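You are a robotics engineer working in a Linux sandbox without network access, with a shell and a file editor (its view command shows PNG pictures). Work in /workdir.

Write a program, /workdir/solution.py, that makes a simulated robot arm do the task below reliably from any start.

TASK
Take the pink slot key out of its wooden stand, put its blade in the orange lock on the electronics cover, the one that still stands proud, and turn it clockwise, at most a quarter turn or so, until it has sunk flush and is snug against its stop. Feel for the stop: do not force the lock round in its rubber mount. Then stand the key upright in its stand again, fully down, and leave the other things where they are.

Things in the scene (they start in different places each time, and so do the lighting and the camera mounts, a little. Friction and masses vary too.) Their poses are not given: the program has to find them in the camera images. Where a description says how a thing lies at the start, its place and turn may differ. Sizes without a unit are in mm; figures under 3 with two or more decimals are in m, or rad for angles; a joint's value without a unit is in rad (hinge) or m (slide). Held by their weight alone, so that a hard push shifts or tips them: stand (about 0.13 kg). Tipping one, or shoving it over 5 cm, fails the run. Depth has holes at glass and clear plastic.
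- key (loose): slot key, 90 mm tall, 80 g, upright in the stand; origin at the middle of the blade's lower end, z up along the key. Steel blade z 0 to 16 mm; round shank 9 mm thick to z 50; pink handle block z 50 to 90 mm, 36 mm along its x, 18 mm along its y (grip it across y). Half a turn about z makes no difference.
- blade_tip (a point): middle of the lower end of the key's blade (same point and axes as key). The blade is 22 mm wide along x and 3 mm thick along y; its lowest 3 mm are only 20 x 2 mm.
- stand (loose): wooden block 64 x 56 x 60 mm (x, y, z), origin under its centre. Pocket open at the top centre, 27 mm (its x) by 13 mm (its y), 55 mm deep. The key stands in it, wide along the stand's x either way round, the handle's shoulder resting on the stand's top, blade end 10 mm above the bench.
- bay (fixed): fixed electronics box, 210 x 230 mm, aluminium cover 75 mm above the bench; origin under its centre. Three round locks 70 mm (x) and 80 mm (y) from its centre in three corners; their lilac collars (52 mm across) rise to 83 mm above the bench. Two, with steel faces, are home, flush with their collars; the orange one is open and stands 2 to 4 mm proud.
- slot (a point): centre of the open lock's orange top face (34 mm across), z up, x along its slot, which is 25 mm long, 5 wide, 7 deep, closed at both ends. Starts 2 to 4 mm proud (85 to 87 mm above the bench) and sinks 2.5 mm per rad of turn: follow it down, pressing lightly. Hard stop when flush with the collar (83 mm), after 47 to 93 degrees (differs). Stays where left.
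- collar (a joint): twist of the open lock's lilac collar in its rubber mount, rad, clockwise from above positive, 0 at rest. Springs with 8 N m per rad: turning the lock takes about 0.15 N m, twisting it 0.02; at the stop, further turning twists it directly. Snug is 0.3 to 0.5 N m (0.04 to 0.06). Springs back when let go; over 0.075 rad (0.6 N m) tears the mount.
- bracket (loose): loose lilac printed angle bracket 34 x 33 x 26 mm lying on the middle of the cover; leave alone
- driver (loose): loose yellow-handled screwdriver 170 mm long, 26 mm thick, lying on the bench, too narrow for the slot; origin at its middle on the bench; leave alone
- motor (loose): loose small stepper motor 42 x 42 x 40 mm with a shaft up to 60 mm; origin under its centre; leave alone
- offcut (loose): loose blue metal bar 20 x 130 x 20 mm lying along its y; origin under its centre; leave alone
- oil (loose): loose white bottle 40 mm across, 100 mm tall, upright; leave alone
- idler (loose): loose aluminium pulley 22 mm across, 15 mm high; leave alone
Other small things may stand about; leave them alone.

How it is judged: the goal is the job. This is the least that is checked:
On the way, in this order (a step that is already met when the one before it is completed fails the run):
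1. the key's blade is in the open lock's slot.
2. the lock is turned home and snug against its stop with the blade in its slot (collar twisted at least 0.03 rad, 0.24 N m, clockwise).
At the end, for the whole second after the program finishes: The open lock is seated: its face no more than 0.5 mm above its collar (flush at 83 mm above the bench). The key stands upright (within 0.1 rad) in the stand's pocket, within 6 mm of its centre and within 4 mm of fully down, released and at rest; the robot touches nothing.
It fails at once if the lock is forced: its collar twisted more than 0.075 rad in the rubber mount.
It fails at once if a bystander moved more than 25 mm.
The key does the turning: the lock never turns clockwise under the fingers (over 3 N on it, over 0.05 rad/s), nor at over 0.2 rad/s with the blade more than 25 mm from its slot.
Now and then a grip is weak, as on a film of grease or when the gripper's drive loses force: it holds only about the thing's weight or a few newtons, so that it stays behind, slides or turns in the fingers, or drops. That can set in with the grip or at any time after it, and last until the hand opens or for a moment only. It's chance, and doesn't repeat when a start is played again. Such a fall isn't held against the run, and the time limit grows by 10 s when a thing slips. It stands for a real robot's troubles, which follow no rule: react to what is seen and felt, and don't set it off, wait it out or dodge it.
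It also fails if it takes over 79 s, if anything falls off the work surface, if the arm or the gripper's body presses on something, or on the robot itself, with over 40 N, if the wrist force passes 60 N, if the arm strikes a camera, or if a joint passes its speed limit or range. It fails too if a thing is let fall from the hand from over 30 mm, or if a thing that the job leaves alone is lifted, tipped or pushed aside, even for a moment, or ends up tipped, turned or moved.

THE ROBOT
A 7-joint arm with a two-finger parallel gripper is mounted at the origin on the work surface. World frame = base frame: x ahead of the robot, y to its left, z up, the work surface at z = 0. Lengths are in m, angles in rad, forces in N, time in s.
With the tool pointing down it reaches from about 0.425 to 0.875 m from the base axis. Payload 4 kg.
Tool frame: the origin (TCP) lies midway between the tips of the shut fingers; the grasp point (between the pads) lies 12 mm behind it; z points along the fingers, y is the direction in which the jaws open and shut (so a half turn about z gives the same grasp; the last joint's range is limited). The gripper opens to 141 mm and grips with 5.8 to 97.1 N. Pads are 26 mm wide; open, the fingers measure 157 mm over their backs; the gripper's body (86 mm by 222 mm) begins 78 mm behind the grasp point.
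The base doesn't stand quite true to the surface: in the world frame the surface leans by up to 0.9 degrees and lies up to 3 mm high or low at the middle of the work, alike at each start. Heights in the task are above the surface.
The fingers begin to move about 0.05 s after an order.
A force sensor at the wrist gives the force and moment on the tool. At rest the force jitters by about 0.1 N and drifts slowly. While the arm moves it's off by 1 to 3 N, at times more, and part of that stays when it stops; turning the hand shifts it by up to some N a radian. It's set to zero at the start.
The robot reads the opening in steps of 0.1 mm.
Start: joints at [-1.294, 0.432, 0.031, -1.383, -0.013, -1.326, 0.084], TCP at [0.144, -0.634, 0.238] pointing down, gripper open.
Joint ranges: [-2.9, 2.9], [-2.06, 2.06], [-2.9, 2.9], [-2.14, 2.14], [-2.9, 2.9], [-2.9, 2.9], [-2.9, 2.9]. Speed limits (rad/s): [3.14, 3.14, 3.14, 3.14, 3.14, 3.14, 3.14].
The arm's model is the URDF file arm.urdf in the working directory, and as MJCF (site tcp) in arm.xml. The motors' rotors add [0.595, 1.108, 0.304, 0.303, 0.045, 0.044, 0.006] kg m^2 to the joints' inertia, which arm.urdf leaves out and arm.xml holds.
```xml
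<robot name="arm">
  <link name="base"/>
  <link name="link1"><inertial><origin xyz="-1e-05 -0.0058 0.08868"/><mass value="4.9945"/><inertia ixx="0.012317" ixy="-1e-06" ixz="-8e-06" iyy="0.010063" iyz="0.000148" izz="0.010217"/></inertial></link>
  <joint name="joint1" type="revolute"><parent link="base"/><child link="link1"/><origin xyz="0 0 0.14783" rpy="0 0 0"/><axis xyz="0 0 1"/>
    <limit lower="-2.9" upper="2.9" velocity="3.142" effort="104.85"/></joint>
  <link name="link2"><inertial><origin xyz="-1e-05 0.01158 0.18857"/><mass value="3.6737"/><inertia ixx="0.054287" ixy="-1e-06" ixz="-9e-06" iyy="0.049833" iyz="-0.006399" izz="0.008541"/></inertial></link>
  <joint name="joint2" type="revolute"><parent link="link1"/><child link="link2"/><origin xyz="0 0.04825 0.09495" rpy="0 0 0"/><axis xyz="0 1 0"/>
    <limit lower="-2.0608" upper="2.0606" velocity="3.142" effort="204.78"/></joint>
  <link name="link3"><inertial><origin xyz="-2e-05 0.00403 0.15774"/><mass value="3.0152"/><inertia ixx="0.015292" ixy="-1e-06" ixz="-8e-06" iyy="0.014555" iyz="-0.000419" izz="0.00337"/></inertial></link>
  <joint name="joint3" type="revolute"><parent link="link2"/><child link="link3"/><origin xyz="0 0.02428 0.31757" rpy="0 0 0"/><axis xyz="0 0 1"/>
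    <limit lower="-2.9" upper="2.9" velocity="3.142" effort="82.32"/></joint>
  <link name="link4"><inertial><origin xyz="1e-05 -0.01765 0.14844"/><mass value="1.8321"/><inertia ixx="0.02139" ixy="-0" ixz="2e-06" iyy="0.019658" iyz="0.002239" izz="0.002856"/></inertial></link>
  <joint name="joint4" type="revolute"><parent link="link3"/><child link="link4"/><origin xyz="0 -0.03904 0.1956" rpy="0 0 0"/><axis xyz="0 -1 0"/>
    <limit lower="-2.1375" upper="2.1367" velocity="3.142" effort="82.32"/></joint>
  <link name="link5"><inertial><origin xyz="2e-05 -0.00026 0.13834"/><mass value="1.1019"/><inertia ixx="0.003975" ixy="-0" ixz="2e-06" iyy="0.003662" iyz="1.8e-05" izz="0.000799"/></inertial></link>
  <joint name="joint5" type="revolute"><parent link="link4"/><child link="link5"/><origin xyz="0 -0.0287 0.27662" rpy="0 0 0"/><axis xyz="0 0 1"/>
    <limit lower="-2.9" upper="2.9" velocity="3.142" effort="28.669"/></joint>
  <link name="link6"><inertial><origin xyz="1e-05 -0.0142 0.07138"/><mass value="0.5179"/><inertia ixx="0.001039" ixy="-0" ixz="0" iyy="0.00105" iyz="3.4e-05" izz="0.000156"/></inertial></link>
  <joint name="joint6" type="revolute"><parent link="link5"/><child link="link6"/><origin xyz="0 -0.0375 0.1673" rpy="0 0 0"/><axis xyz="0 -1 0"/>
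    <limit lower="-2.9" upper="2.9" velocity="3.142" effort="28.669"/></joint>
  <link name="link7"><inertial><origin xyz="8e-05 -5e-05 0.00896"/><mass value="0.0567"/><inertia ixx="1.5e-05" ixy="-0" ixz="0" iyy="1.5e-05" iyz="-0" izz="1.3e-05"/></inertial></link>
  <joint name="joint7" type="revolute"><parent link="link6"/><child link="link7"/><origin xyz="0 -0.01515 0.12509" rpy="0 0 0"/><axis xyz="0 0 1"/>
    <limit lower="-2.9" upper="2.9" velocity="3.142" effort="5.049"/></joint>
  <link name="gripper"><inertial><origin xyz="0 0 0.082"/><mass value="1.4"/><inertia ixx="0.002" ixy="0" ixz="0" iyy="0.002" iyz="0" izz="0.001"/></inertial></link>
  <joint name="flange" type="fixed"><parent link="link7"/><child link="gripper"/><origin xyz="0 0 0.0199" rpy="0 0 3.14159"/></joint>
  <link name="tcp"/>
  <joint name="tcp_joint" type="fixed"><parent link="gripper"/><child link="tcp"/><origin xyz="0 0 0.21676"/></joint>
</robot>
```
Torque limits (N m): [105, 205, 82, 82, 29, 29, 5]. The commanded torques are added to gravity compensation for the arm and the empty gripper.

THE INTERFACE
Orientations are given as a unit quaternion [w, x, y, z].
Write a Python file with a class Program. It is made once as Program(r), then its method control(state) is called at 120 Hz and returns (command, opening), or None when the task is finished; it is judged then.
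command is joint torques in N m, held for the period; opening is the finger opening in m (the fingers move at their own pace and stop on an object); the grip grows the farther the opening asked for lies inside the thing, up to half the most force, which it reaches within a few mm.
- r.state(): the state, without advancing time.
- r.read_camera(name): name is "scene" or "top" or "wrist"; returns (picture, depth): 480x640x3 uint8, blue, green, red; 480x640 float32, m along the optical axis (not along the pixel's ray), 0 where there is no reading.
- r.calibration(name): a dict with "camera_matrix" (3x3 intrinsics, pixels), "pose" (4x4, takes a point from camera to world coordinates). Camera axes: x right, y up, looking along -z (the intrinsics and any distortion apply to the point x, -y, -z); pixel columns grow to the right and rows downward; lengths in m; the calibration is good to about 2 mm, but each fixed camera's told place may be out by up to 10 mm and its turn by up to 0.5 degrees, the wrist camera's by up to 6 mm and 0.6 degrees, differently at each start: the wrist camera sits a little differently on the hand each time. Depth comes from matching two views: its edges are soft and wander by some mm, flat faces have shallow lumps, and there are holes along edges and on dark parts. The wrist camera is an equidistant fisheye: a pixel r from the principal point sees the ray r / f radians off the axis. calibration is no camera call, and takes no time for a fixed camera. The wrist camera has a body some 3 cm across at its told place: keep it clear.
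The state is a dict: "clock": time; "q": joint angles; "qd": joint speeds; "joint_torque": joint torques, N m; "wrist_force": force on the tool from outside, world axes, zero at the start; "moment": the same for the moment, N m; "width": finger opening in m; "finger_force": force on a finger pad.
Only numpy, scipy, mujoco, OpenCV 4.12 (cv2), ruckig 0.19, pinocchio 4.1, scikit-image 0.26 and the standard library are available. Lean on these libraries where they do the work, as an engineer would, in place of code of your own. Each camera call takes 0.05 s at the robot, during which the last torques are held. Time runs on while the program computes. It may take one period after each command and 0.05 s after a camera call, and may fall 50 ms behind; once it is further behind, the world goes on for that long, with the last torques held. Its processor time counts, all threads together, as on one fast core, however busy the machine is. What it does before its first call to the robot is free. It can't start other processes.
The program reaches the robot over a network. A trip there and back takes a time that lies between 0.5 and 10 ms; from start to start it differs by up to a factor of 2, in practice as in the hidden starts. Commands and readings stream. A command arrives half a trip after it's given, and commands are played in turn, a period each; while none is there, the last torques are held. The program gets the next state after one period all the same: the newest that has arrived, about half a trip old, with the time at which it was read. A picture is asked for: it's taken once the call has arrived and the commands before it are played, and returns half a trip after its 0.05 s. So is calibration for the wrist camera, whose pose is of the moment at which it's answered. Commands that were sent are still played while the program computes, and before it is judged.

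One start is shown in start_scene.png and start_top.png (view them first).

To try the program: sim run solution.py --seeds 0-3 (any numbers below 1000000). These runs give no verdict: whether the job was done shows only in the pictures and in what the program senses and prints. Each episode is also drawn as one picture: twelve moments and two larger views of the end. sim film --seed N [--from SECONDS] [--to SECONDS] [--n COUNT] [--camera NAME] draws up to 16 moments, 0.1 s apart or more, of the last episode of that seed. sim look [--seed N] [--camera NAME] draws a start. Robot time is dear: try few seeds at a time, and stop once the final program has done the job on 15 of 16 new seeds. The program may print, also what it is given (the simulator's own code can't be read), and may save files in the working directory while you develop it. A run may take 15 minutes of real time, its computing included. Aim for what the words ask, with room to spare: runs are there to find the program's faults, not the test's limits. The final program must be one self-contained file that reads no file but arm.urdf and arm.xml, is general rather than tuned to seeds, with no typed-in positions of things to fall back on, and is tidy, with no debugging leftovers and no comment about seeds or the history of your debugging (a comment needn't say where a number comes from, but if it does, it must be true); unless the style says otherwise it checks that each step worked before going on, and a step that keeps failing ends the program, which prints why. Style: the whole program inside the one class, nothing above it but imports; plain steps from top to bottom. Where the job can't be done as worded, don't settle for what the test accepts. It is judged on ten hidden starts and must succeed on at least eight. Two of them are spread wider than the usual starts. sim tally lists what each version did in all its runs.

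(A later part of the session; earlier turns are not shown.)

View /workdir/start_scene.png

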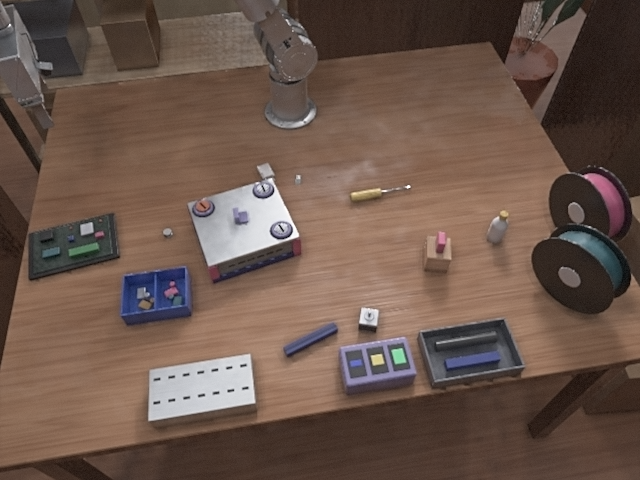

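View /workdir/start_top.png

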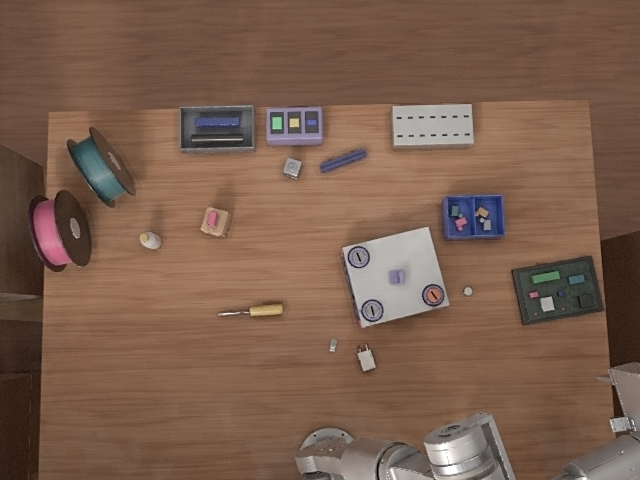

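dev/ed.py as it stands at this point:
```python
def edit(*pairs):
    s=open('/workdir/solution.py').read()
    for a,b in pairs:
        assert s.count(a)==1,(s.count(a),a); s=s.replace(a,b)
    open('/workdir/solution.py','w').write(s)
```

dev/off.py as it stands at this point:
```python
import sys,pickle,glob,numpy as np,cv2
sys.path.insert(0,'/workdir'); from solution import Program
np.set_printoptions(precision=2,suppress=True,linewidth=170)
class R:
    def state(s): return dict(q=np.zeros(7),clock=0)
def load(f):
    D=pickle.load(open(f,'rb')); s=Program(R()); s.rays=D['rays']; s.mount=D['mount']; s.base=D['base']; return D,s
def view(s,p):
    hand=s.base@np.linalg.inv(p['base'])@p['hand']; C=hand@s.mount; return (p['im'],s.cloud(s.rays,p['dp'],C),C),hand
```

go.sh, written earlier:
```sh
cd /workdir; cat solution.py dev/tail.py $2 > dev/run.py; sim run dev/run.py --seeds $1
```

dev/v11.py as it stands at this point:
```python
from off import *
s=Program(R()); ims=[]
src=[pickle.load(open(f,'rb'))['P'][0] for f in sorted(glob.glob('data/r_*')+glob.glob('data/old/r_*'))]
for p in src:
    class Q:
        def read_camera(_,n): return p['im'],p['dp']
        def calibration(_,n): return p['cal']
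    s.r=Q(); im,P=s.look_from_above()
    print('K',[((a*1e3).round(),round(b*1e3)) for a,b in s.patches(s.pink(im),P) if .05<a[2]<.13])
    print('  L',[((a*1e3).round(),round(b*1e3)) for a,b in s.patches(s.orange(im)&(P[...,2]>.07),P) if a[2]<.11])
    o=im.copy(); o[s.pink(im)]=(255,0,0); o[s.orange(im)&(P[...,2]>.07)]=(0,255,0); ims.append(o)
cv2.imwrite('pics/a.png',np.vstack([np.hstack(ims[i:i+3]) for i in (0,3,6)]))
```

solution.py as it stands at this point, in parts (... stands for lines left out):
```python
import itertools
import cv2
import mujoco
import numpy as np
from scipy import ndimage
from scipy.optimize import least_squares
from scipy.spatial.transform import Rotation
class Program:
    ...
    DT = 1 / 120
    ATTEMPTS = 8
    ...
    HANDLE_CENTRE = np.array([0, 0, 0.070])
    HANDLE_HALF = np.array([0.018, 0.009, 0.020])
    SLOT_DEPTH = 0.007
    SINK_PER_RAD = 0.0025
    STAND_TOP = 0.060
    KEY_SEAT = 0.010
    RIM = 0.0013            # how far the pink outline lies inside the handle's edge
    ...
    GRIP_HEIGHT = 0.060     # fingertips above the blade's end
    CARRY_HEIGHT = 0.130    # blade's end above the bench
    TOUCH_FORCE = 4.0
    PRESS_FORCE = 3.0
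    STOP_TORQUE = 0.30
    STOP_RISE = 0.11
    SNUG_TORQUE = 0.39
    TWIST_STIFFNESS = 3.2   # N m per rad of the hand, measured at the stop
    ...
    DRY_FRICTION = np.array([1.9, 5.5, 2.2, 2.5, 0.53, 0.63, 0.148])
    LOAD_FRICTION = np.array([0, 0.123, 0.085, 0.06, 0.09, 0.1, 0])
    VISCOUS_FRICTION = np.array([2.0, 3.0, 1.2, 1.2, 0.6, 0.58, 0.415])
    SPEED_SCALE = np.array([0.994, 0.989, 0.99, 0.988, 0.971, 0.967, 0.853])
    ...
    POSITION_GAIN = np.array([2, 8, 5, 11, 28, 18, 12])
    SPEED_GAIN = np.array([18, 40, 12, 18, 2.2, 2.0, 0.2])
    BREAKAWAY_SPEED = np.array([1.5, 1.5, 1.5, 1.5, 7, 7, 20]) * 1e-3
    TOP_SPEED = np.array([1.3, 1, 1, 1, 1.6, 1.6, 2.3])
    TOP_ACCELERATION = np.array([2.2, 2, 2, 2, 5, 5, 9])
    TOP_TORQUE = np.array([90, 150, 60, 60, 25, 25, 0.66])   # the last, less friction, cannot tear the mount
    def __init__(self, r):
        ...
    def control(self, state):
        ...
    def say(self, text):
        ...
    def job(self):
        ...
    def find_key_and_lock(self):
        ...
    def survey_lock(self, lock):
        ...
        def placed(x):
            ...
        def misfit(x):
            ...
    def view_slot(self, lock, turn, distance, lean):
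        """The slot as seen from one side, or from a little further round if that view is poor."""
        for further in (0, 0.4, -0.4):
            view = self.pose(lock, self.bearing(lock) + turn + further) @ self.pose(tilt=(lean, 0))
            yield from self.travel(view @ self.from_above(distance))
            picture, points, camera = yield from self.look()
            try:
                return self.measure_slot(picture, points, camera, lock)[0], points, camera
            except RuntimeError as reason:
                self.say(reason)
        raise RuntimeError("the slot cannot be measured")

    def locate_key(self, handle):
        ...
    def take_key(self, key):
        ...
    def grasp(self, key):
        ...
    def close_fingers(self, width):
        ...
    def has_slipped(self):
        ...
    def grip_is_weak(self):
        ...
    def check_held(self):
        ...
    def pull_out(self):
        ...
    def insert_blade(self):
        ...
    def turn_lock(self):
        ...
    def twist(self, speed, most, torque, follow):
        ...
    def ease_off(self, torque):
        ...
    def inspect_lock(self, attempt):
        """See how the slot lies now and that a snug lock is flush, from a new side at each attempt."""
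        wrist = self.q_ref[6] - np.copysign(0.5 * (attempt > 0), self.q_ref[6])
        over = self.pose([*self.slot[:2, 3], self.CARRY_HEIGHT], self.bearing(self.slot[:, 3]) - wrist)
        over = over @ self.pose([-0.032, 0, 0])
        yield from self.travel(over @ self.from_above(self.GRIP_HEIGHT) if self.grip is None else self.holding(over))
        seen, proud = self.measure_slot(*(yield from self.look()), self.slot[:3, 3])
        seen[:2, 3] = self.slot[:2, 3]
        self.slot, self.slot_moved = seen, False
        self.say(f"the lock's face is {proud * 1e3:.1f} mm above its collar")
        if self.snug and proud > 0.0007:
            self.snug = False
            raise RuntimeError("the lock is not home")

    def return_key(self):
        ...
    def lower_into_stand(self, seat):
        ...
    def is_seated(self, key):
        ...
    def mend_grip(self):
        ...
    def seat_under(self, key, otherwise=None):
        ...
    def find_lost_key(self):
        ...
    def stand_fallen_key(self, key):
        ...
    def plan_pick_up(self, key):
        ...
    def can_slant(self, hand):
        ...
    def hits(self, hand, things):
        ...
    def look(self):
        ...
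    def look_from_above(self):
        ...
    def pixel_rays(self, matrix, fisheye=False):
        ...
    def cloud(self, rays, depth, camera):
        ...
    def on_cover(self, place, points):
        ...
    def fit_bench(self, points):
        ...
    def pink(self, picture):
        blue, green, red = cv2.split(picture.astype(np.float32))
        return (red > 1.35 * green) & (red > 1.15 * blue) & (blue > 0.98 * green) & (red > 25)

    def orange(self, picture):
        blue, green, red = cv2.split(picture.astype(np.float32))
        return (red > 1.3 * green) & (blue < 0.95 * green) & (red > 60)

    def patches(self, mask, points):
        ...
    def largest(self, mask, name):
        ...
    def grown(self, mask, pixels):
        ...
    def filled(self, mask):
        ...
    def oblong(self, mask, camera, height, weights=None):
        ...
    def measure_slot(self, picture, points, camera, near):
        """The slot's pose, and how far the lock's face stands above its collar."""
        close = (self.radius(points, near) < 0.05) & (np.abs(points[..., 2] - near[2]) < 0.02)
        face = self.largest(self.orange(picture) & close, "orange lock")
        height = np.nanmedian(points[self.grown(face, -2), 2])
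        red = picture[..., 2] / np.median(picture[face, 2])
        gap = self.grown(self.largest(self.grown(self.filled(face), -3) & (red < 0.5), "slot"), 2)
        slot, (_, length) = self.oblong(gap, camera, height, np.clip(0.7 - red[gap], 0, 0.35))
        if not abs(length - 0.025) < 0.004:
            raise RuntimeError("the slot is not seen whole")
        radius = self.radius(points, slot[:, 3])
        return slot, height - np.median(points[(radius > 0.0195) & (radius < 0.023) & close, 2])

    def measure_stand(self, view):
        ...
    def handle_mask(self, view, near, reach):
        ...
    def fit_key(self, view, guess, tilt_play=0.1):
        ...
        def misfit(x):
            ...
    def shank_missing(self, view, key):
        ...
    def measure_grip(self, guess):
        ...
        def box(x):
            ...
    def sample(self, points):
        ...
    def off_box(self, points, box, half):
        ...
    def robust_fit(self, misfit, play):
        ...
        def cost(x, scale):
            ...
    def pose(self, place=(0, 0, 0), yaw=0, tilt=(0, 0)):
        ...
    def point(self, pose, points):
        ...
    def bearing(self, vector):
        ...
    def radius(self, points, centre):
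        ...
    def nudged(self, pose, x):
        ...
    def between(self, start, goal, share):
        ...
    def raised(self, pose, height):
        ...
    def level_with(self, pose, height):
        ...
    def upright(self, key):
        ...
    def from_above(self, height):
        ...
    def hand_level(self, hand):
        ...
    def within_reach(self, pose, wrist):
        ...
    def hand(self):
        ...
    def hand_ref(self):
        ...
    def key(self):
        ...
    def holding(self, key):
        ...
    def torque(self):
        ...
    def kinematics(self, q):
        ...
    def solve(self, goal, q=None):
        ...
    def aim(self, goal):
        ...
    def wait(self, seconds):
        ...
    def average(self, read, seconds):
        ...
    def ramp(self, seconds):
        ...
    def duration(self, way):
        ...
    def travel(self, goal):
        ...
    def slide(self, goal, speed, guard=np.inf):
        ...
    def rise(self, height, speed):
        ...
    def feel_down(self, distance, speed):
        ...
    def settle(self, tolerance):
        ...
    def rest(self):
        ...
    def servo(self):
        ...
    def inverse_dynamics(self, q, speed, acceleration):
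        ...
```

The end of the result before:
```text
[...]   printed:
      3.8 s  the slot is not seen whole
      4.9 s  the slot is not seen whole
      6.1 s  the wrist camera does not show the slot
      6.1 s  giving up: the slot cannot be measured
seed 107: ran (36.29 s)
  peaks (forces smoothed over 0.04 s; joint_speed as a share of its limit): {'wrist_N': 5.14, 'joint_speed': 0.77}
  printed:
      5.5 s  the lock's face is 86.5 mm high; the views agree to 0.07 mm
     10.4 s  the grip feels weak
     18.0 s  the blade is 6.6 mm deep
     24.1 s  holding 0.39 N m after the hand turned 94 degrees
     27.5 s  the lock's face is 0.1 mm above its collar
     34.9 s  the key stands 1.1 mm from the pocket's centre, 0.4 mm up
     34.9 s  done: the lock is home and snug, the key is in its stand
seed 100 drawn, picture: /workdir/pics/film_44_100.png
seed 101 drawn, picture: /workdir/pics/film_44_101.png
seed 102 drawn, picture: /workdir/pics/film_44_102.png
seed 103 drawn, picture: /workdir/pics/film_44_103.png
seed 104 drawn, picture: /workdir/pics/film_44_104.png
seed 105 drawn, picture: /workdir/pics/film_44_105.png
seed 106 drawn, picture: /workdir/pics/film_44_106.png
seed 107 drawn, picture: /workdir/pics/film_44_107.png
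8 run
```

```bash
cd /workdir; bash dev/go.sh 106 | tail -4; python - <<'E'
import pickle,cv2,glob,numpy as np,os
f=max(glob.glob('data/r_*'),key=os.path.getmtime); D=pickle.load(open(f,'rb')); print(f)
c=lambda im,r=190:cv2.resize(im[r:r+140,245:385],None,fx=3.2,fy=3.2,interpolation=cv2.INTER_CUBIC)
a=[c(p['im']) for p in D['P'][1:5]]
E=pickle.load(open('data/r_6566538872.pkl','rb')); b=[c(E['P'][5]['im'],210),c(E['P'][6]['im'],210),c(E['P'][-3]['im'],140),c(E['P'][-1]['im'],210)]
cv2.imwrite('pics/a.png',np.vstack([np.hstack(a),np.hstack(b)]))
E
```

View /workdir/pics/a.png

```text
      6.1 s  giving up: the slot cannot be measured
      6.1 s  log 6903267110
seed 106 drawn, picture: /workdir/pics/film_45_106.png
1 run
data/r_6903267110.pkl
```

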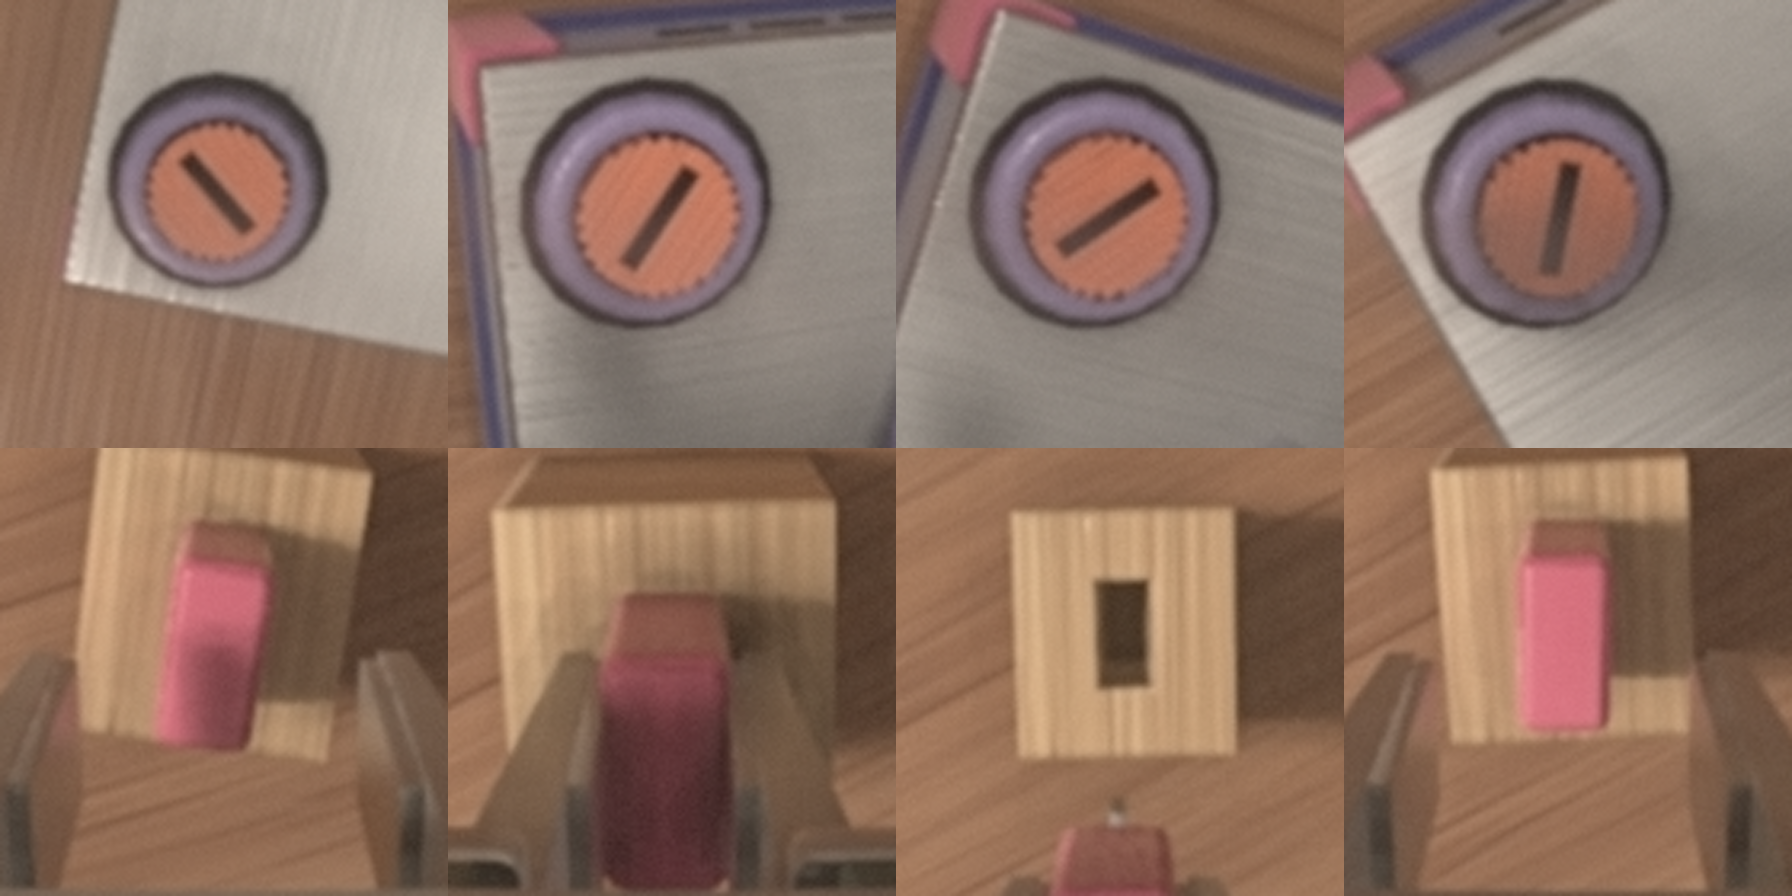

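```bash
cd /workdir; cp solution.py dev/prev.py; cat > dev/ed9.py <<'E'
from ed import edit
edit(('''        red = picture[..., 2] / np.median(picture[face, 2])
        gap = self.grown(self.largest(self.grown(self.filled(face), -3) & (red < 0.5), "slot"), 2)
        slot, (_, length) = self.oblong(gap, camera, height, np.clip(0.7 - red[gap], 0, 0.35))
        if not abs(length - 0.025) < 0.004:
''','''        # Darkness is judged against the pixels close by, as shadows and smudges change the levels.
        red = cv2.GaussianBlur(picture[..., 2].astype(np.float32), (0, 0), 0.7)
        disc = self.grown(self.filled(face), -2)
        bright = cv2.morphologyEx(red, cv2.MORPH_CLOSE, np.ones((15, 15)))
        dark = cv2.erode(np.where(disc, red, bright), np.ones((9, 9)))
        darkness = (bright - red) / np.maximum(bright - dark, 0.25 * bright + 1)
        gap = self.grown(self.largest(disc & (darkness > 0.6), "slot"), 2)
        slot, (_, length) = self.oblong(gap, camera, height, np.clip(darkness[gap] - 0.3, 0, 0.4))
        if not abs(length - 0.025) < 0.0025:
'''),
("(red > 1.3 * green) & (blue < 0.95 * green) & (red > 60)","(red > 1.2 * green) & (blue < 0.98 * green) & (red > 50)"),
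("(red > 1.35 * green) & (red > 1.15 * blue)","(red > 1.28 * green) & (red > 1.12 * blue)"),
('''or from a little further round if that view is poor."""
        for further in (0, 0.4, -0.4):
            view = self.pose(lock, self.bearing(lock) + turn + further) @ self.pose(tilt=(lean, 0))
''','''or from a little further on if that view is poor."""
        for further in (0, 1, -1):
            view = self.pose(lock, self.bearing(lock) + turn + 0.3 * further)
            view = view @ self.pose([-0.025 * abs(further), 0.03 * further, 0], tilt=(lean, 0))
'''),
("over = over @ self.pose([-0.032, 0, 0])","over = over @ self.pose([-0.032, 0.02 * ((attempt + 1) % 3 - 1), 0])"),
)
E
python dev/ed9.py; cat > dev/v14.py <<'E'
from off import *
import prev
rng=np.random.default_rng(0); vv,uu=np.mgrid[:480,:640]
def smudge(im,c,a):
    w=(a*np.exp(-((uu-c[0])**2+(vv-c[1])**2)/2/35**2))[...,None]; return (im*(1-w)+w*(.5*cv2.GaussianBlur(im,(0,0),12)+.5*np.array([125,125,135]))).astype('u1')
out={k:[] for k in ('old','new','new+smudge','key+smudge')}; seen=set()
for f in sorted(glob.glob('data/r_*')+glob.glob('data/old/r_*')):
    D,s=load(f); p=D['P'][0]
    key=tuple(p['cal']['pose'][:3,3].round(4))
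    if key in seen or len(D['P'])<4: continue
    seen.add(key); o=prev.Program(R()); o.rays=s.rays
    class Q:
        def read_camera(_,n): return p['im'],p['dp']
        def calibration(_,n): return p['cal']
    s.r=Q(); k,l=s.find_key_and_lock()
    if D['slot'] is None:
        for p in D['P'][1:]:
            v,h=view(s,p); a=s.measure_slot(*v,l)[0]; print('106',a[:3,3]*1e3,np.degrees(s.bearing(a[:,0]))%180)
        continue
    assert np.linalg.norm(l[:2]-D['slot'][:2,3])<.03 and np.linalg.norm(k[:2]-D['stand'][:2,3])<.03,f
    for p in D['P'][1:4]:
        v,h=view(s,p)
        for n,pr,im in (('old',o,v[0]),('new',s,v[0]),('new+smudge',s,smudge(v[0],rng.normal([315,260],20),.55))):
            try: out[n].append(np.linalg.norm(pr.measure_slot(im,*v[1:],D['slot'][:3,3])[0][:2,3]-D['slot'][:2,3])*1e3)
            except RuntimeError as e: out[n].append(np.nan)
    v,h=view(s,D['P'][5]); a=o.fit_key(v,D['stand'],.0005)[0]
    b=s.fit_key(v,D['stand'],.0005)[0]
    try: c=s.fit_key((smudge(v[0],rng.normal([315,290],20),.5),*v[1:]),D['stand'],.0005)[0]
    except RuntimeError: c=a*np.nan
    print((b-a)[:3,3]*1e3,np.degrees(np.linalg.inv(a)@b)[1,0].round(1),(c-a)[:3,3]*1e3,np.degrees(np.linalg.inv(a)@c)[1,0].round(1))
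for n,x in out.items():
    if x: print(n,len(x),'fail',np.isnan(x).sum(),np.nanpercentile(x,[50,90,100]))
E
python dev/v14.py
```

```text
[0. 0. 0.] 0.0 [ 0.41  0.06 -0.  ] 0.0
[0. 0. 0.] 0.0 [ 0.19 -0.18 -0.  ] 0.9
[0. 0. 0.] 0.0 [ 1.36  0.52 -0.01] 0.1
[0. 0. 0.] 0.0 [ 0.01 -0.01  0.01] 0.4
[0. 0. 0.] -0.0 [-0.    0.04  0.  ] -0.4
[0. 0. 0.] 0.0 [0.09 0.05 0.  ] -0.1
[0. 0. 0.] -0.0 [ 0.   -0.02 -0.  ] 0.0
[0. 0. 0.] -0.0 [0.04 0.01 0.  ] -0.5
[0. 0. 0.] -0.0 [-0.12  0.    0.  ] 0.2
[0. 0. 0.] 0.0 [ 0.18 -0.07 -0.  ] 0.3
[0. 0. 0.] -0.0 [-0.37 -0.04  0.01] 0.2
[0. 0. 0.] 0.0 [0.01 0.03 0.  ] -0.1
[0. 0. 0.] -0.0 [0.33 0.05 0.02] -0.2
[0. 0. 0.] -0.0 [ 0.48 -0.29  0.01] -0.4
[0. 0. 0.] 0.0 [0.68 0.29 0.  ] 1.2
[0. 0. 0.] -0.0 [ 0.06 -0.1   0.  ] 0.2
[0. 0. 0.] -0.0 [ 0.2  -0.05  0.01] -0.2
[0. 0. 0.] -0.0 [-0.04  0.01  0.  ] 0.2
[0. 0. 0.] 0.0 [0.01 0.02 0.  ] 0.2
[0. 0. 0.] -0.0 [ 0.04 -0.09  0.01] -0.4
106 [626.04 -46.6   89.61] 140.85684130376205
106 [626.3  -47.04  89.94] 140.65010409958415
106 [626.46 -46.98  89.93] 140.4851363301415
106 [625.97 -46.98  90.  ] 140.68650890938923
old 60 fail 0 [0.08 0.18 0.61]
new 60 fail 0 [0.09 0.25 0.45]
new+smudge 60 fail 0 [0.12 0.29 0.46]
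```

```bash
cd /workdir; sim run solution.py --seeds 106,200-207
```

```text
seed 106: ran (35.86 s)
  peaks (forces smoothed over 0.04 s; joint_speed as a share of its limit): {'wrist_N': 4.81, 'joint_speed': 0.75}
  printed:
      5.4 s  the lock's face is 86.1 mm high; the views agree to 0.10 mm
     17.0 s  the blade is 6.2 mm deep
     23.0 s  holding 0.39 N m after the hand turned 89 degrees
     26.5 s  the lock's face is -0.2 mm above its collar
     34.5 s  the key stands 1.6 mm from the pocket's centre, 0.5 mm up
     34.5 s  done: the lock is home and snug, the key is in its stand
seed 200: ran (34.73 s)
  peaks (forces smoothed over 0.04 s; joint_speed as a share of its limit): {'wrist_N': 5.16, 'joint_speed': 0.76}
  printed:
      5.2 s  the lock's face is 85.1 mm high; the views agree to 0.07 mm
     17.2 s  the blade is 6.7 mm deep
     22.5 s  holding 0.39 N m after the hand turned 70 degrees
     25.8 s  the lock's face is 0.1 mm above its collar
     33.4 s  the key stands 0.8 mm from the pocket's centre, -0.0 mm up
     33.4 s  done: the lock is home and snug, the key is in its stand
seed 201: ran (35.39 s, 0.05 s of it while the program computed)
  peaks (forces smoothed over 0.04 s; joint_speed as a share of its limit): {'wrist_N': 5.32, 'joint_speed': 0.76}
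  printed:
      5.2 s  the lock's face is 86.4 mm high; the views agree to 0.09 mm
     17.2 s  the blade is 6.6 mm deep
     23.4 s  holding 0.39 N m after the hand turned 95 degrees
     26.7 s  the lock's face is 0.1 mm above its collar
     34.0 s  the key stands 1.6 mm from the pocket's centre, 0.3 mm up
     34.0 s  done: the lock is home and snug, the key is in its stand
seed 202: ran (35.88 s, 0.05 s of it while the program computed)
  peaks (forces smoothed over 0.04 s; joint_speed as a share of its limit): {'wrist_N': 4.91, 'joint_speed': 0.77}
  printed:
      5.2 s  the lock's face is 86.9 mm high; the views agree to 0.25 mm
     17.2 s  the blade is 6.1 mm deep
     23.4 s  holding 0.38 N m after the hand turned 96 degrees
     27.0 s  the lock's face is 0.0 mm above its collar
     34.5 s  the key stands 1.6 mm from the pocket's centre, 0.7 mm up
     34.5 s  done: the lock is home and snug, the key is in its stand
seed 203: ran (35.3 s, 0.05 s of it while the program computed)
  peaks (forces smoothed over 0.04 s; joint_speed as a share of its limit): {'wrist_N': 5.38, 'joint_speed': 0.73}
  printed:
      5.0 s  the lock's face is 85.4 mm high; the views agree to 0.11 mm
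     17.3 s  the blade is 7.1 mm deep
     23.0 s  holding 0.39 N m after the hand turned 82 degrees
     26.2 s  the lock's face is -0.3 mm above its collar
     34.0 s  the key stands 1.2 mm from the pocket's centre, 0.0 mm up
     34.0 s  done: the lock is home and snug, the key is in its stand
seed 204: ran (35.78 s, 0.05 s of it while the program computed)
  peaks (forces smoothed over 0.04 s; joint_speed as a share of its limit): {'wrist_N': 4.9, 'joint_speed': 0.76}
  printed:
      5.5 s  the lock's face is 85.9 mm high; the views agree to 0.06 mm
     17.4 s  the blade is 6.5 mm deep
     22.9 s  holding 0.39 N m after the hand turned 79 degrees
     26.8 s  the lock's face is 0.1 mm above its collar
     34.4 s  the key stands 1.9 mm from the pocket's centre, 0.6 mm up
     34.4 s  done: the lock is home and snug, the key is in its stand
seed 205: ran (35.07 s, 0.05 s of it while the program computed)
  peaks (forces smoothed over 0.04 s; joint_speed as a share of its limit): {'wrist_N': 5.68, 'joint_speed': 0.75}
  printed:
      5.6 s  the lock's face is 85.8 mm high; the views agree to 0.16 mm
     16.7 s  the blade is 6.9 mm deep
     22.3 s  holding 0.39 N m after the hand turned 82 degrees
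     26.0 s  the lock's face is 0.2 mm above its collar
     33.7 s  the key stands 0.7 mm from the pocket's centre, 0.2 mm up
     33.7 s  done: the lock is home and snug, the key is in its stand
seed 206: ran (35.18 s)
  peaks (forces smoothed over 0.04 s; joint_speed as a share of its limit): {'wrist_N': 5.0, 'joint_speed': 0.75}
  printed:
      5.1 s  the lock's face is 86.3 mm high; the views agree to 0.07 mm
     16.7 s  the blade is 6.8 mm deep
     23.1 s  holding 0.40 N m after the hand turned 104 degrees
     26.4 s  the lock's face is -0.2 mm above its collar
     33.8 s  the key stands 0.2 mm from the pocket's centre, -0.0 mm up
     33.8 s  done: the lock is home and snug, the key is in its stand
seed 207: ran (36.73 s)
  peaks (forces smoothed over 0.04 s; joint_speed as a share of its limit): {'wrist_N': 5.23, 'joint_speed': 0.77}
  printed:
      5.8 s  the lock's face is 86.8 mm high; the views agree to 0.11 mm
     17.8 s  the blade is 6.5 mm deep
     24.2 s  holding 0.39 N m after the hand turned 103 degrees
     27.5 s  the lock's face is 0.2 mm above its collar
     35.4 s  the key stands 1.3 mm from the pocket's centre, 0.2 mm up
     35.4 s  done: the lock is home and snug, the key is in its stand
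seed 106 drawn, picture: /workdir/pics/film_54_106.png
seed 200 drawn, picture: /workdir/pics/film_54_200.png
seed 201 drawn, picture: /workdir/pics/film_54_201.png
seed 202 drawn, picture: /workdir/pics/film_54_202.png
seed 203 drawn, picture: /workdir/pics/film_54_203.png
seed 204 drawn, picture: /workdir/pics/film_54_204.png
seed 205 drawn, picture: /workdir/pics/film_54_205.png
seed 206 drawn, picture: /workdir/pics/film_54_206.png
seed 207 drawn, picture: /workdir/pics/film_54_207.png
9 run
```

```bash
cd /workdir; sim run solution.py --seeds 208-215; sim tally solution.py | tail -20; python - <<'E'
import cv2,glob,numpy as np
rows=[]
for s in range(200,216):
    im=cv2.imread(sorted(glob.glob('pics/film_*_%d.png'%s))[-1]); st=cv2.resize(im[0:225,0:300],(300,225)); en=im[450:675,900:1200]
    rows.append(np.hstack([st,en,cv2.resize(im[835:985,200:400],(300,225))]))
cv2.imwrite('pics/a.png',np.vstack([np.hstack(rows[i:i+2]) for i in range(0,16,2)]))
E
```

View /workdir/pics/a.png

```text
seed 208: ran (36.64 s, 0.05 s of it while the program computed)
  peaks (forces smoothed over 0.04 s; joint_speed as a share of its limit): {'wrist_N': 6.75, 'joint_speed': 0.75}
  printed:
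      5.0 s  the lock's face is 84.8 mm high; the views agree to 0.12 mm
     18.8 s  the blade is 6.8 mm deep
     23.8 s  holding 0.38 N m after the hand turned 66 degrees
     27.3 s  the lock's face is -0.0 mm above its collar
     35.3 s  the key stands 0.1 mm from the pocket's centre, 0.1 mm up
     35.3 s  done: the lock is home and snug, the key is in its stand
seed 209: ran (36.03 s)
  peaks (forces smoothed over 0.04 s; joint_speed as a share of its limit): {'wrist_N': 6.04, 'joint_speed': 0.77}
  printed:
      5.4 s  the lock's face is 86.0 mm high; the views agree to 0.11 mm
     17.1 s  the blade is 6.8 mm deep
     23.1 s  holding 0.39 N m after the hand turned 89 degrees
     26.8 s  the lock's face is 0.0 mm above its collar
     34.7 s  the key stands 1.2 mm from the pocket's centre, 0.2 mm up
     34.7 s  done: the lock is home and snug, the key is in its stand
seed 210: ran (37.9 s, 0.05 s of it while the program computed)
  peaks (forces smoothed over 0.04 s; joint_speed as a share of its limit): {'wrist_N': 5.0, 'joint_speed': 0.77}
  printed:
      4.7 s  the lock's face is 86.1 mm high; the views agree to 0.10 mm
     18.0 s  the blade is 6.7 mm deep
     24.0 s  holding 0.39 N m after the hand turned 88 degrees
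     27.2 s  the lock's face is -0.1 mm above its collar
     36.5 s  the key stands 0.9 mm from the pocket's centre, 0.4 mm up
     36.5 s  done: the lock is home and snug, the key is in its stand
seed 211: ran (34.26 s, 0.07 s of it while the program computed)
  peaks (forces smoothed over 0.04 s; joint_speed as a share of its limit): {'wrist_N': 5.57, 'joint_speed': 0.75}
  printed:
      5.5 s  the lock's face is 85.0 mm high; the views agree to 0.15 mm
     17.2 s  the blade is 6.7 mm deep
     22.3 s  holding 0.38 N m after the hand turned 64 degrees
     25.6 s  the lock's face is -0.2 mm above its collar
     32.9 s  the key stands 1.5 mm from the pocket's centre, 0.3 mm up
     32.9 s  done: the lock is home and snug, the key is in its stand
seed 212: ran (34.77 s)
  peaks (forces smoothed over 0.04 s; joint_speed as a share of its limit): {'wrist_N': 5.31, 'joint_speed': 0.76}
  printed:
      5.9 s  the lock's face is 85.2 mm high; the views agree to 0.08 mm
     17.4 s  the blade is 6.7 mm deep
     22.6 s  holding 0.39 N m after the hand turned 66 degrees
     26.1 s  the lock's face is -0.0 mm above its collar
     33.4 s  the key stands 1.5 mm from the pocket's centre, 0.4 mm up
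     33.4 s  done: the lock is home and snug, the key is in its stand
seed 213: ran (38.39 s, 0.07 s of it while the program computed)
  peaks (forces smoothed over 0.04 s; joint_speed as a share of its limit): {'wrist_N': 5.08, 'joint_speed': 0.77}
  printed:
      4.9 s  the lock's face is 86.5 mm high; the views agree to 0.28 mm
     10.4 s  the grip feels weak
     18.7 s  the blade is 6.5 mm deep
     24.8 s  holding 0.39 N m after the hand turned 96 degrees
     28.1 s  the lock's face is -0.2 mm above its collar
     37.0 s  the key stands 1.3 mm from the pocket's centre, 0.5 mm up
     37.0 s  done: the lock is home and snug, the key is in its stand
seed 214: ran (35.51 s, 0.05 s of it while the program computed)
  peaks (forces smoothed over 0.04 s; joint_speed as a share of its limit): {'wrist_N': 5.59, 'joint_speed': 0.77}
  printed:
      5.4 s  the lock's face is 86.4 mm high; the views agree to 0.05 mm
     16.9 s  the blade is 6.7 mm deep
     22.9 s  holding 0.38 N m after the hand turned 94 degrees
     26.5 s  the lock's face is 0.2 mm above its collar
     34.2 s  the key stands 3.5 mm from the pocket's centre, 0.4 mm up
     34.2 s  done: the lock is home and snug, the key is in its stand
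seed 215: ran (35.93 s, 0.07 s of it while the program computed)
  peaks (forces smoothed over 0.04 s; joint_speed as a share of its limit): {'wrist_N': 5.57, 'joint_speed': 0.77}
  printed:
      4.7 s  the lock's face is 86.5 mm high; the views agree to 0.11 mm
     17.2 s  the blade is 6.2 mm deep
     23.2 s  holding 0.38 N m after the hand turned 92 degrees
     26.5 s  the lock's face is -0.1 mm above its collar
     34.6 s  the key stands 1.0 mm from the pocket's centre, 0.5 mm up
     34.6 s  done: the lock is home and snug, the key is in its stand
seed 208 drawn, picture: /workdir/pics/film_62_208.png
seed 209 drawn, picture: /workdir/pics/film_62_209.png
seed 210 drawn, picture: /workdir/pics/film_62_210.png
seed 211 drawn, picture: /workdir/pics/film_62_211.png
seed 212 drawn, picture: /workdir/pics/film_62_212.png
seed 213 drawn, picture: /workdir/pics/film_62_213.png
seed 214 drawn, picture: /workdir/pics/film_62_214.png
seed 215 drawn, picture: /workdir/pics/film_62_215.png
8 run
versions 1-7: 20 runs
version 8, dev/f2.py: 1 runs, on seeds 10; peak wrist force 6 N, highest fall 0 mm, largest shift of a thing to be left alone 0 mm
version 9, dev/f3.py: 1 runs, on seeds 11; peak wrist force 8 N, highest fall 62 mm, largest shift of a thing to be left alone 2 mm
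version 10, dev/f4.py: 1 runs, on seeds 12; peak wrist force 8 N, highest fall 92 mm, largest shift of a thing to be left alone 0 mm
version 11, dev/f11.py: 1 runs, on seeds 11; peak wrist force 17 N, highest fall 34 mm, largest shift of a thing to be left alone 37 mm
version 12, dev/f12.py: 1 runs, on seeds 12; peak wrist force 8 N, highest fall 92 mm, largest shift of a thing to be left alone 0 mm
version 13, dev/run.py: 6 runs, on seeds 20-25; peak wrist force 12 N, highest fall 0 mm, largest shift of a thing to be left alone 0 mm
version 14, dev/f11.py: 2 runs, on seeds 11,13; peak wrist force 8 N, highest fall 143 mm, largest shift of a thing to be left alone 18 mm
version 15, dev/run.py: 2 runs, on seeds 10,23; peak wrist force 6 N, highest fall 0 mm, largest shift of a thing to be left alone 0 mm
version 16, dev/f11.py: 1 runs, on seeds 14; peak wrist force 6 N, highest fall 0 mm, largest shift of a thing to be left alone 0 mm
version 17, solution.py: 8 runs, on seeds 100-107; peak wrist force 6 N, highest fall 0 mm, largest shift of a thing to be left alone 0 mm
version 18, dev/run.py: 1 runs, on seeds 106; peak wrist force 3 N, highest fall 0 mm, largest shift of a thing to be left alone 0 mm
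version 19, solution.py as it stands: 17 runs, on seeds 106,200-215; peak wrist force 7 N, highest fall 0 mm, largest shift of a thing to be left alone 0 mm
```

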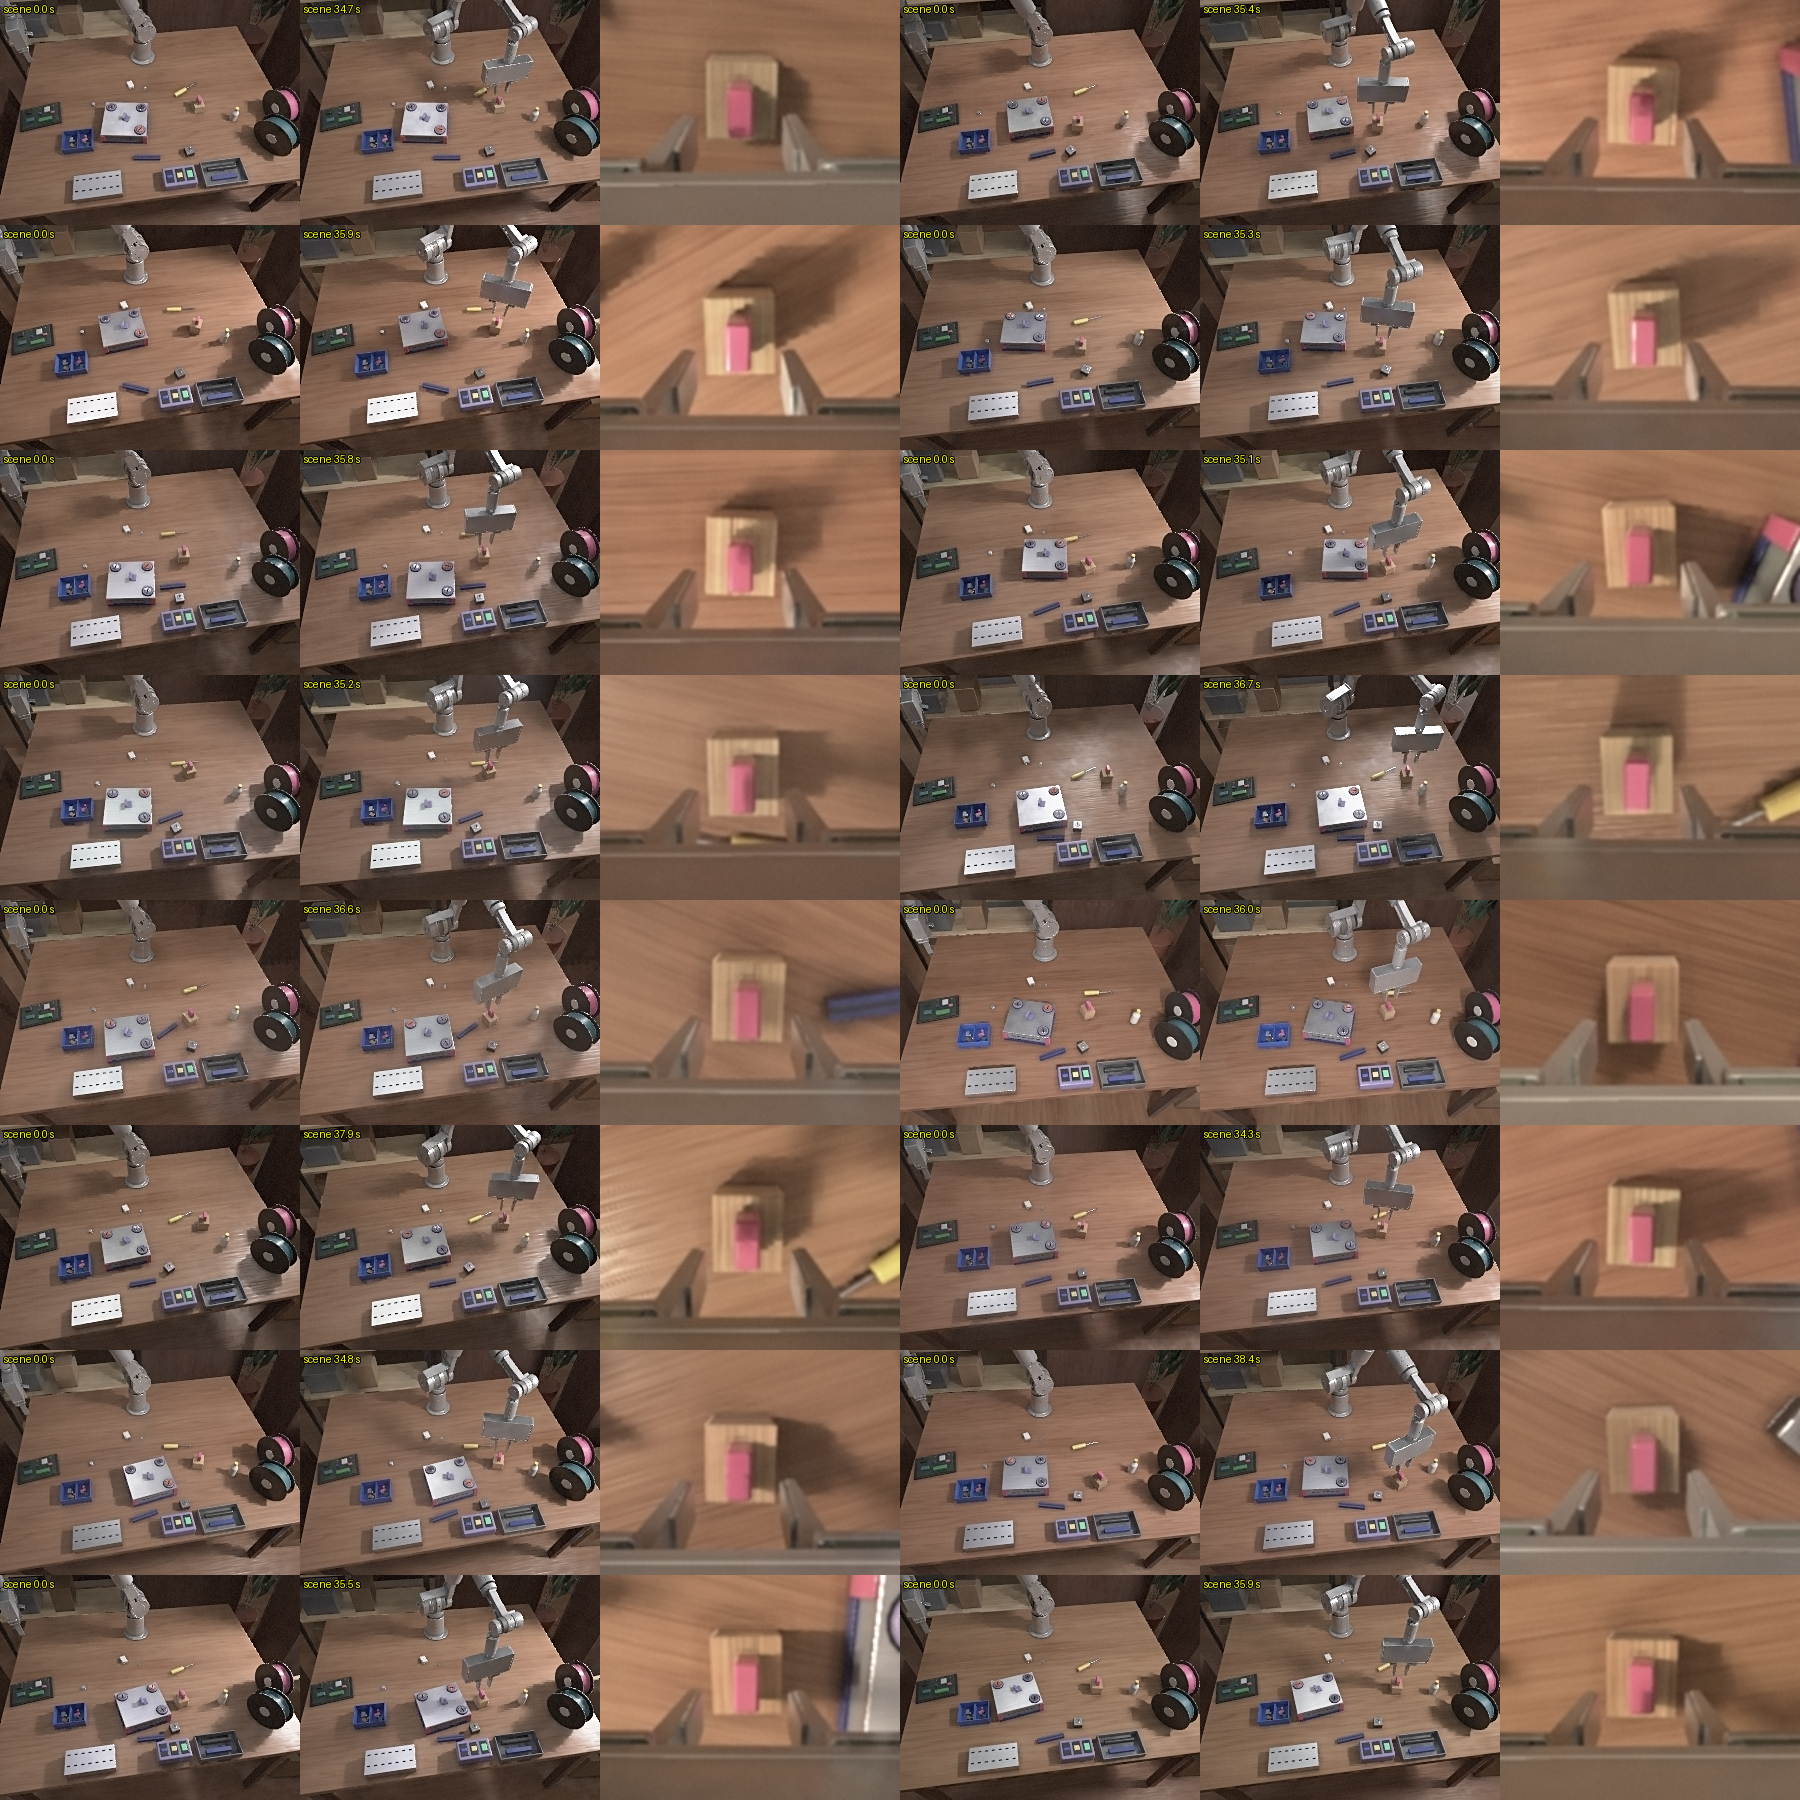

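```bash
cd /workdir; sim tally | head -9; grep -n -i -E 'seed|debug|pickle|open\(' solution.py; head -12 solution.py; wc -l solution.py
```

```text
versions 1-7: 20 runs
version 8, dev/f2.py: 1 runs, on seeds 10; peak wrist force 6 N, highest fall 0 mm, largest shift of a thing to be left alone 0 mm
version 9, dev/f3.py: 1 runs, on seeds 11; peak wrist force 8 N, highest fall 62 mm, largest shift of a thing to be left alone 2 mm
version 10, dev/f4.py: 1 runs, on seeds 12; peak wrist force 8 N, highest fall 92 mm, largest shift of a thing to be left alone 0 mm
version 11, dev/f11.py: 1 runs, on seeds 11; peak wrist force 17 N, highest fall 34 mm, largest shift of a thing to be left alone 37 mm
version 12, dev/f12.py: 1 runs, on seeds 12; peak wrist force 8 N, highest fall 92 mm, largest shift of a thing to be left alone 0 mm
version 13, dev/run.py: 6 runs, on seeds 20-25; peak wrist force 12 N, highest fall 0 mm, largest shift of a thing to be left alone 0 mm
version 14, dev/f11.py: 2 runs, on seeds 11,13; peak wrist force 8 N, highest fall 143 mm, largest shift of a thing to be left alone 18 mm
version 15, dev/run.py: 2 runs, on seeds 10,23; peak wrist force 6 N, highest fall 0 mm, largest shift of a thing to be left alone 0 mm
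import itertools

import cv2
import mujoco
import numpy as np
from scipy import ndimage
from scipy.optimize import least_squares
from scipy.spatial.transform import Rotation


class Program:
    """Turn the open lock home with the slot key, then stand the key in its stand.
962 solution.py
```

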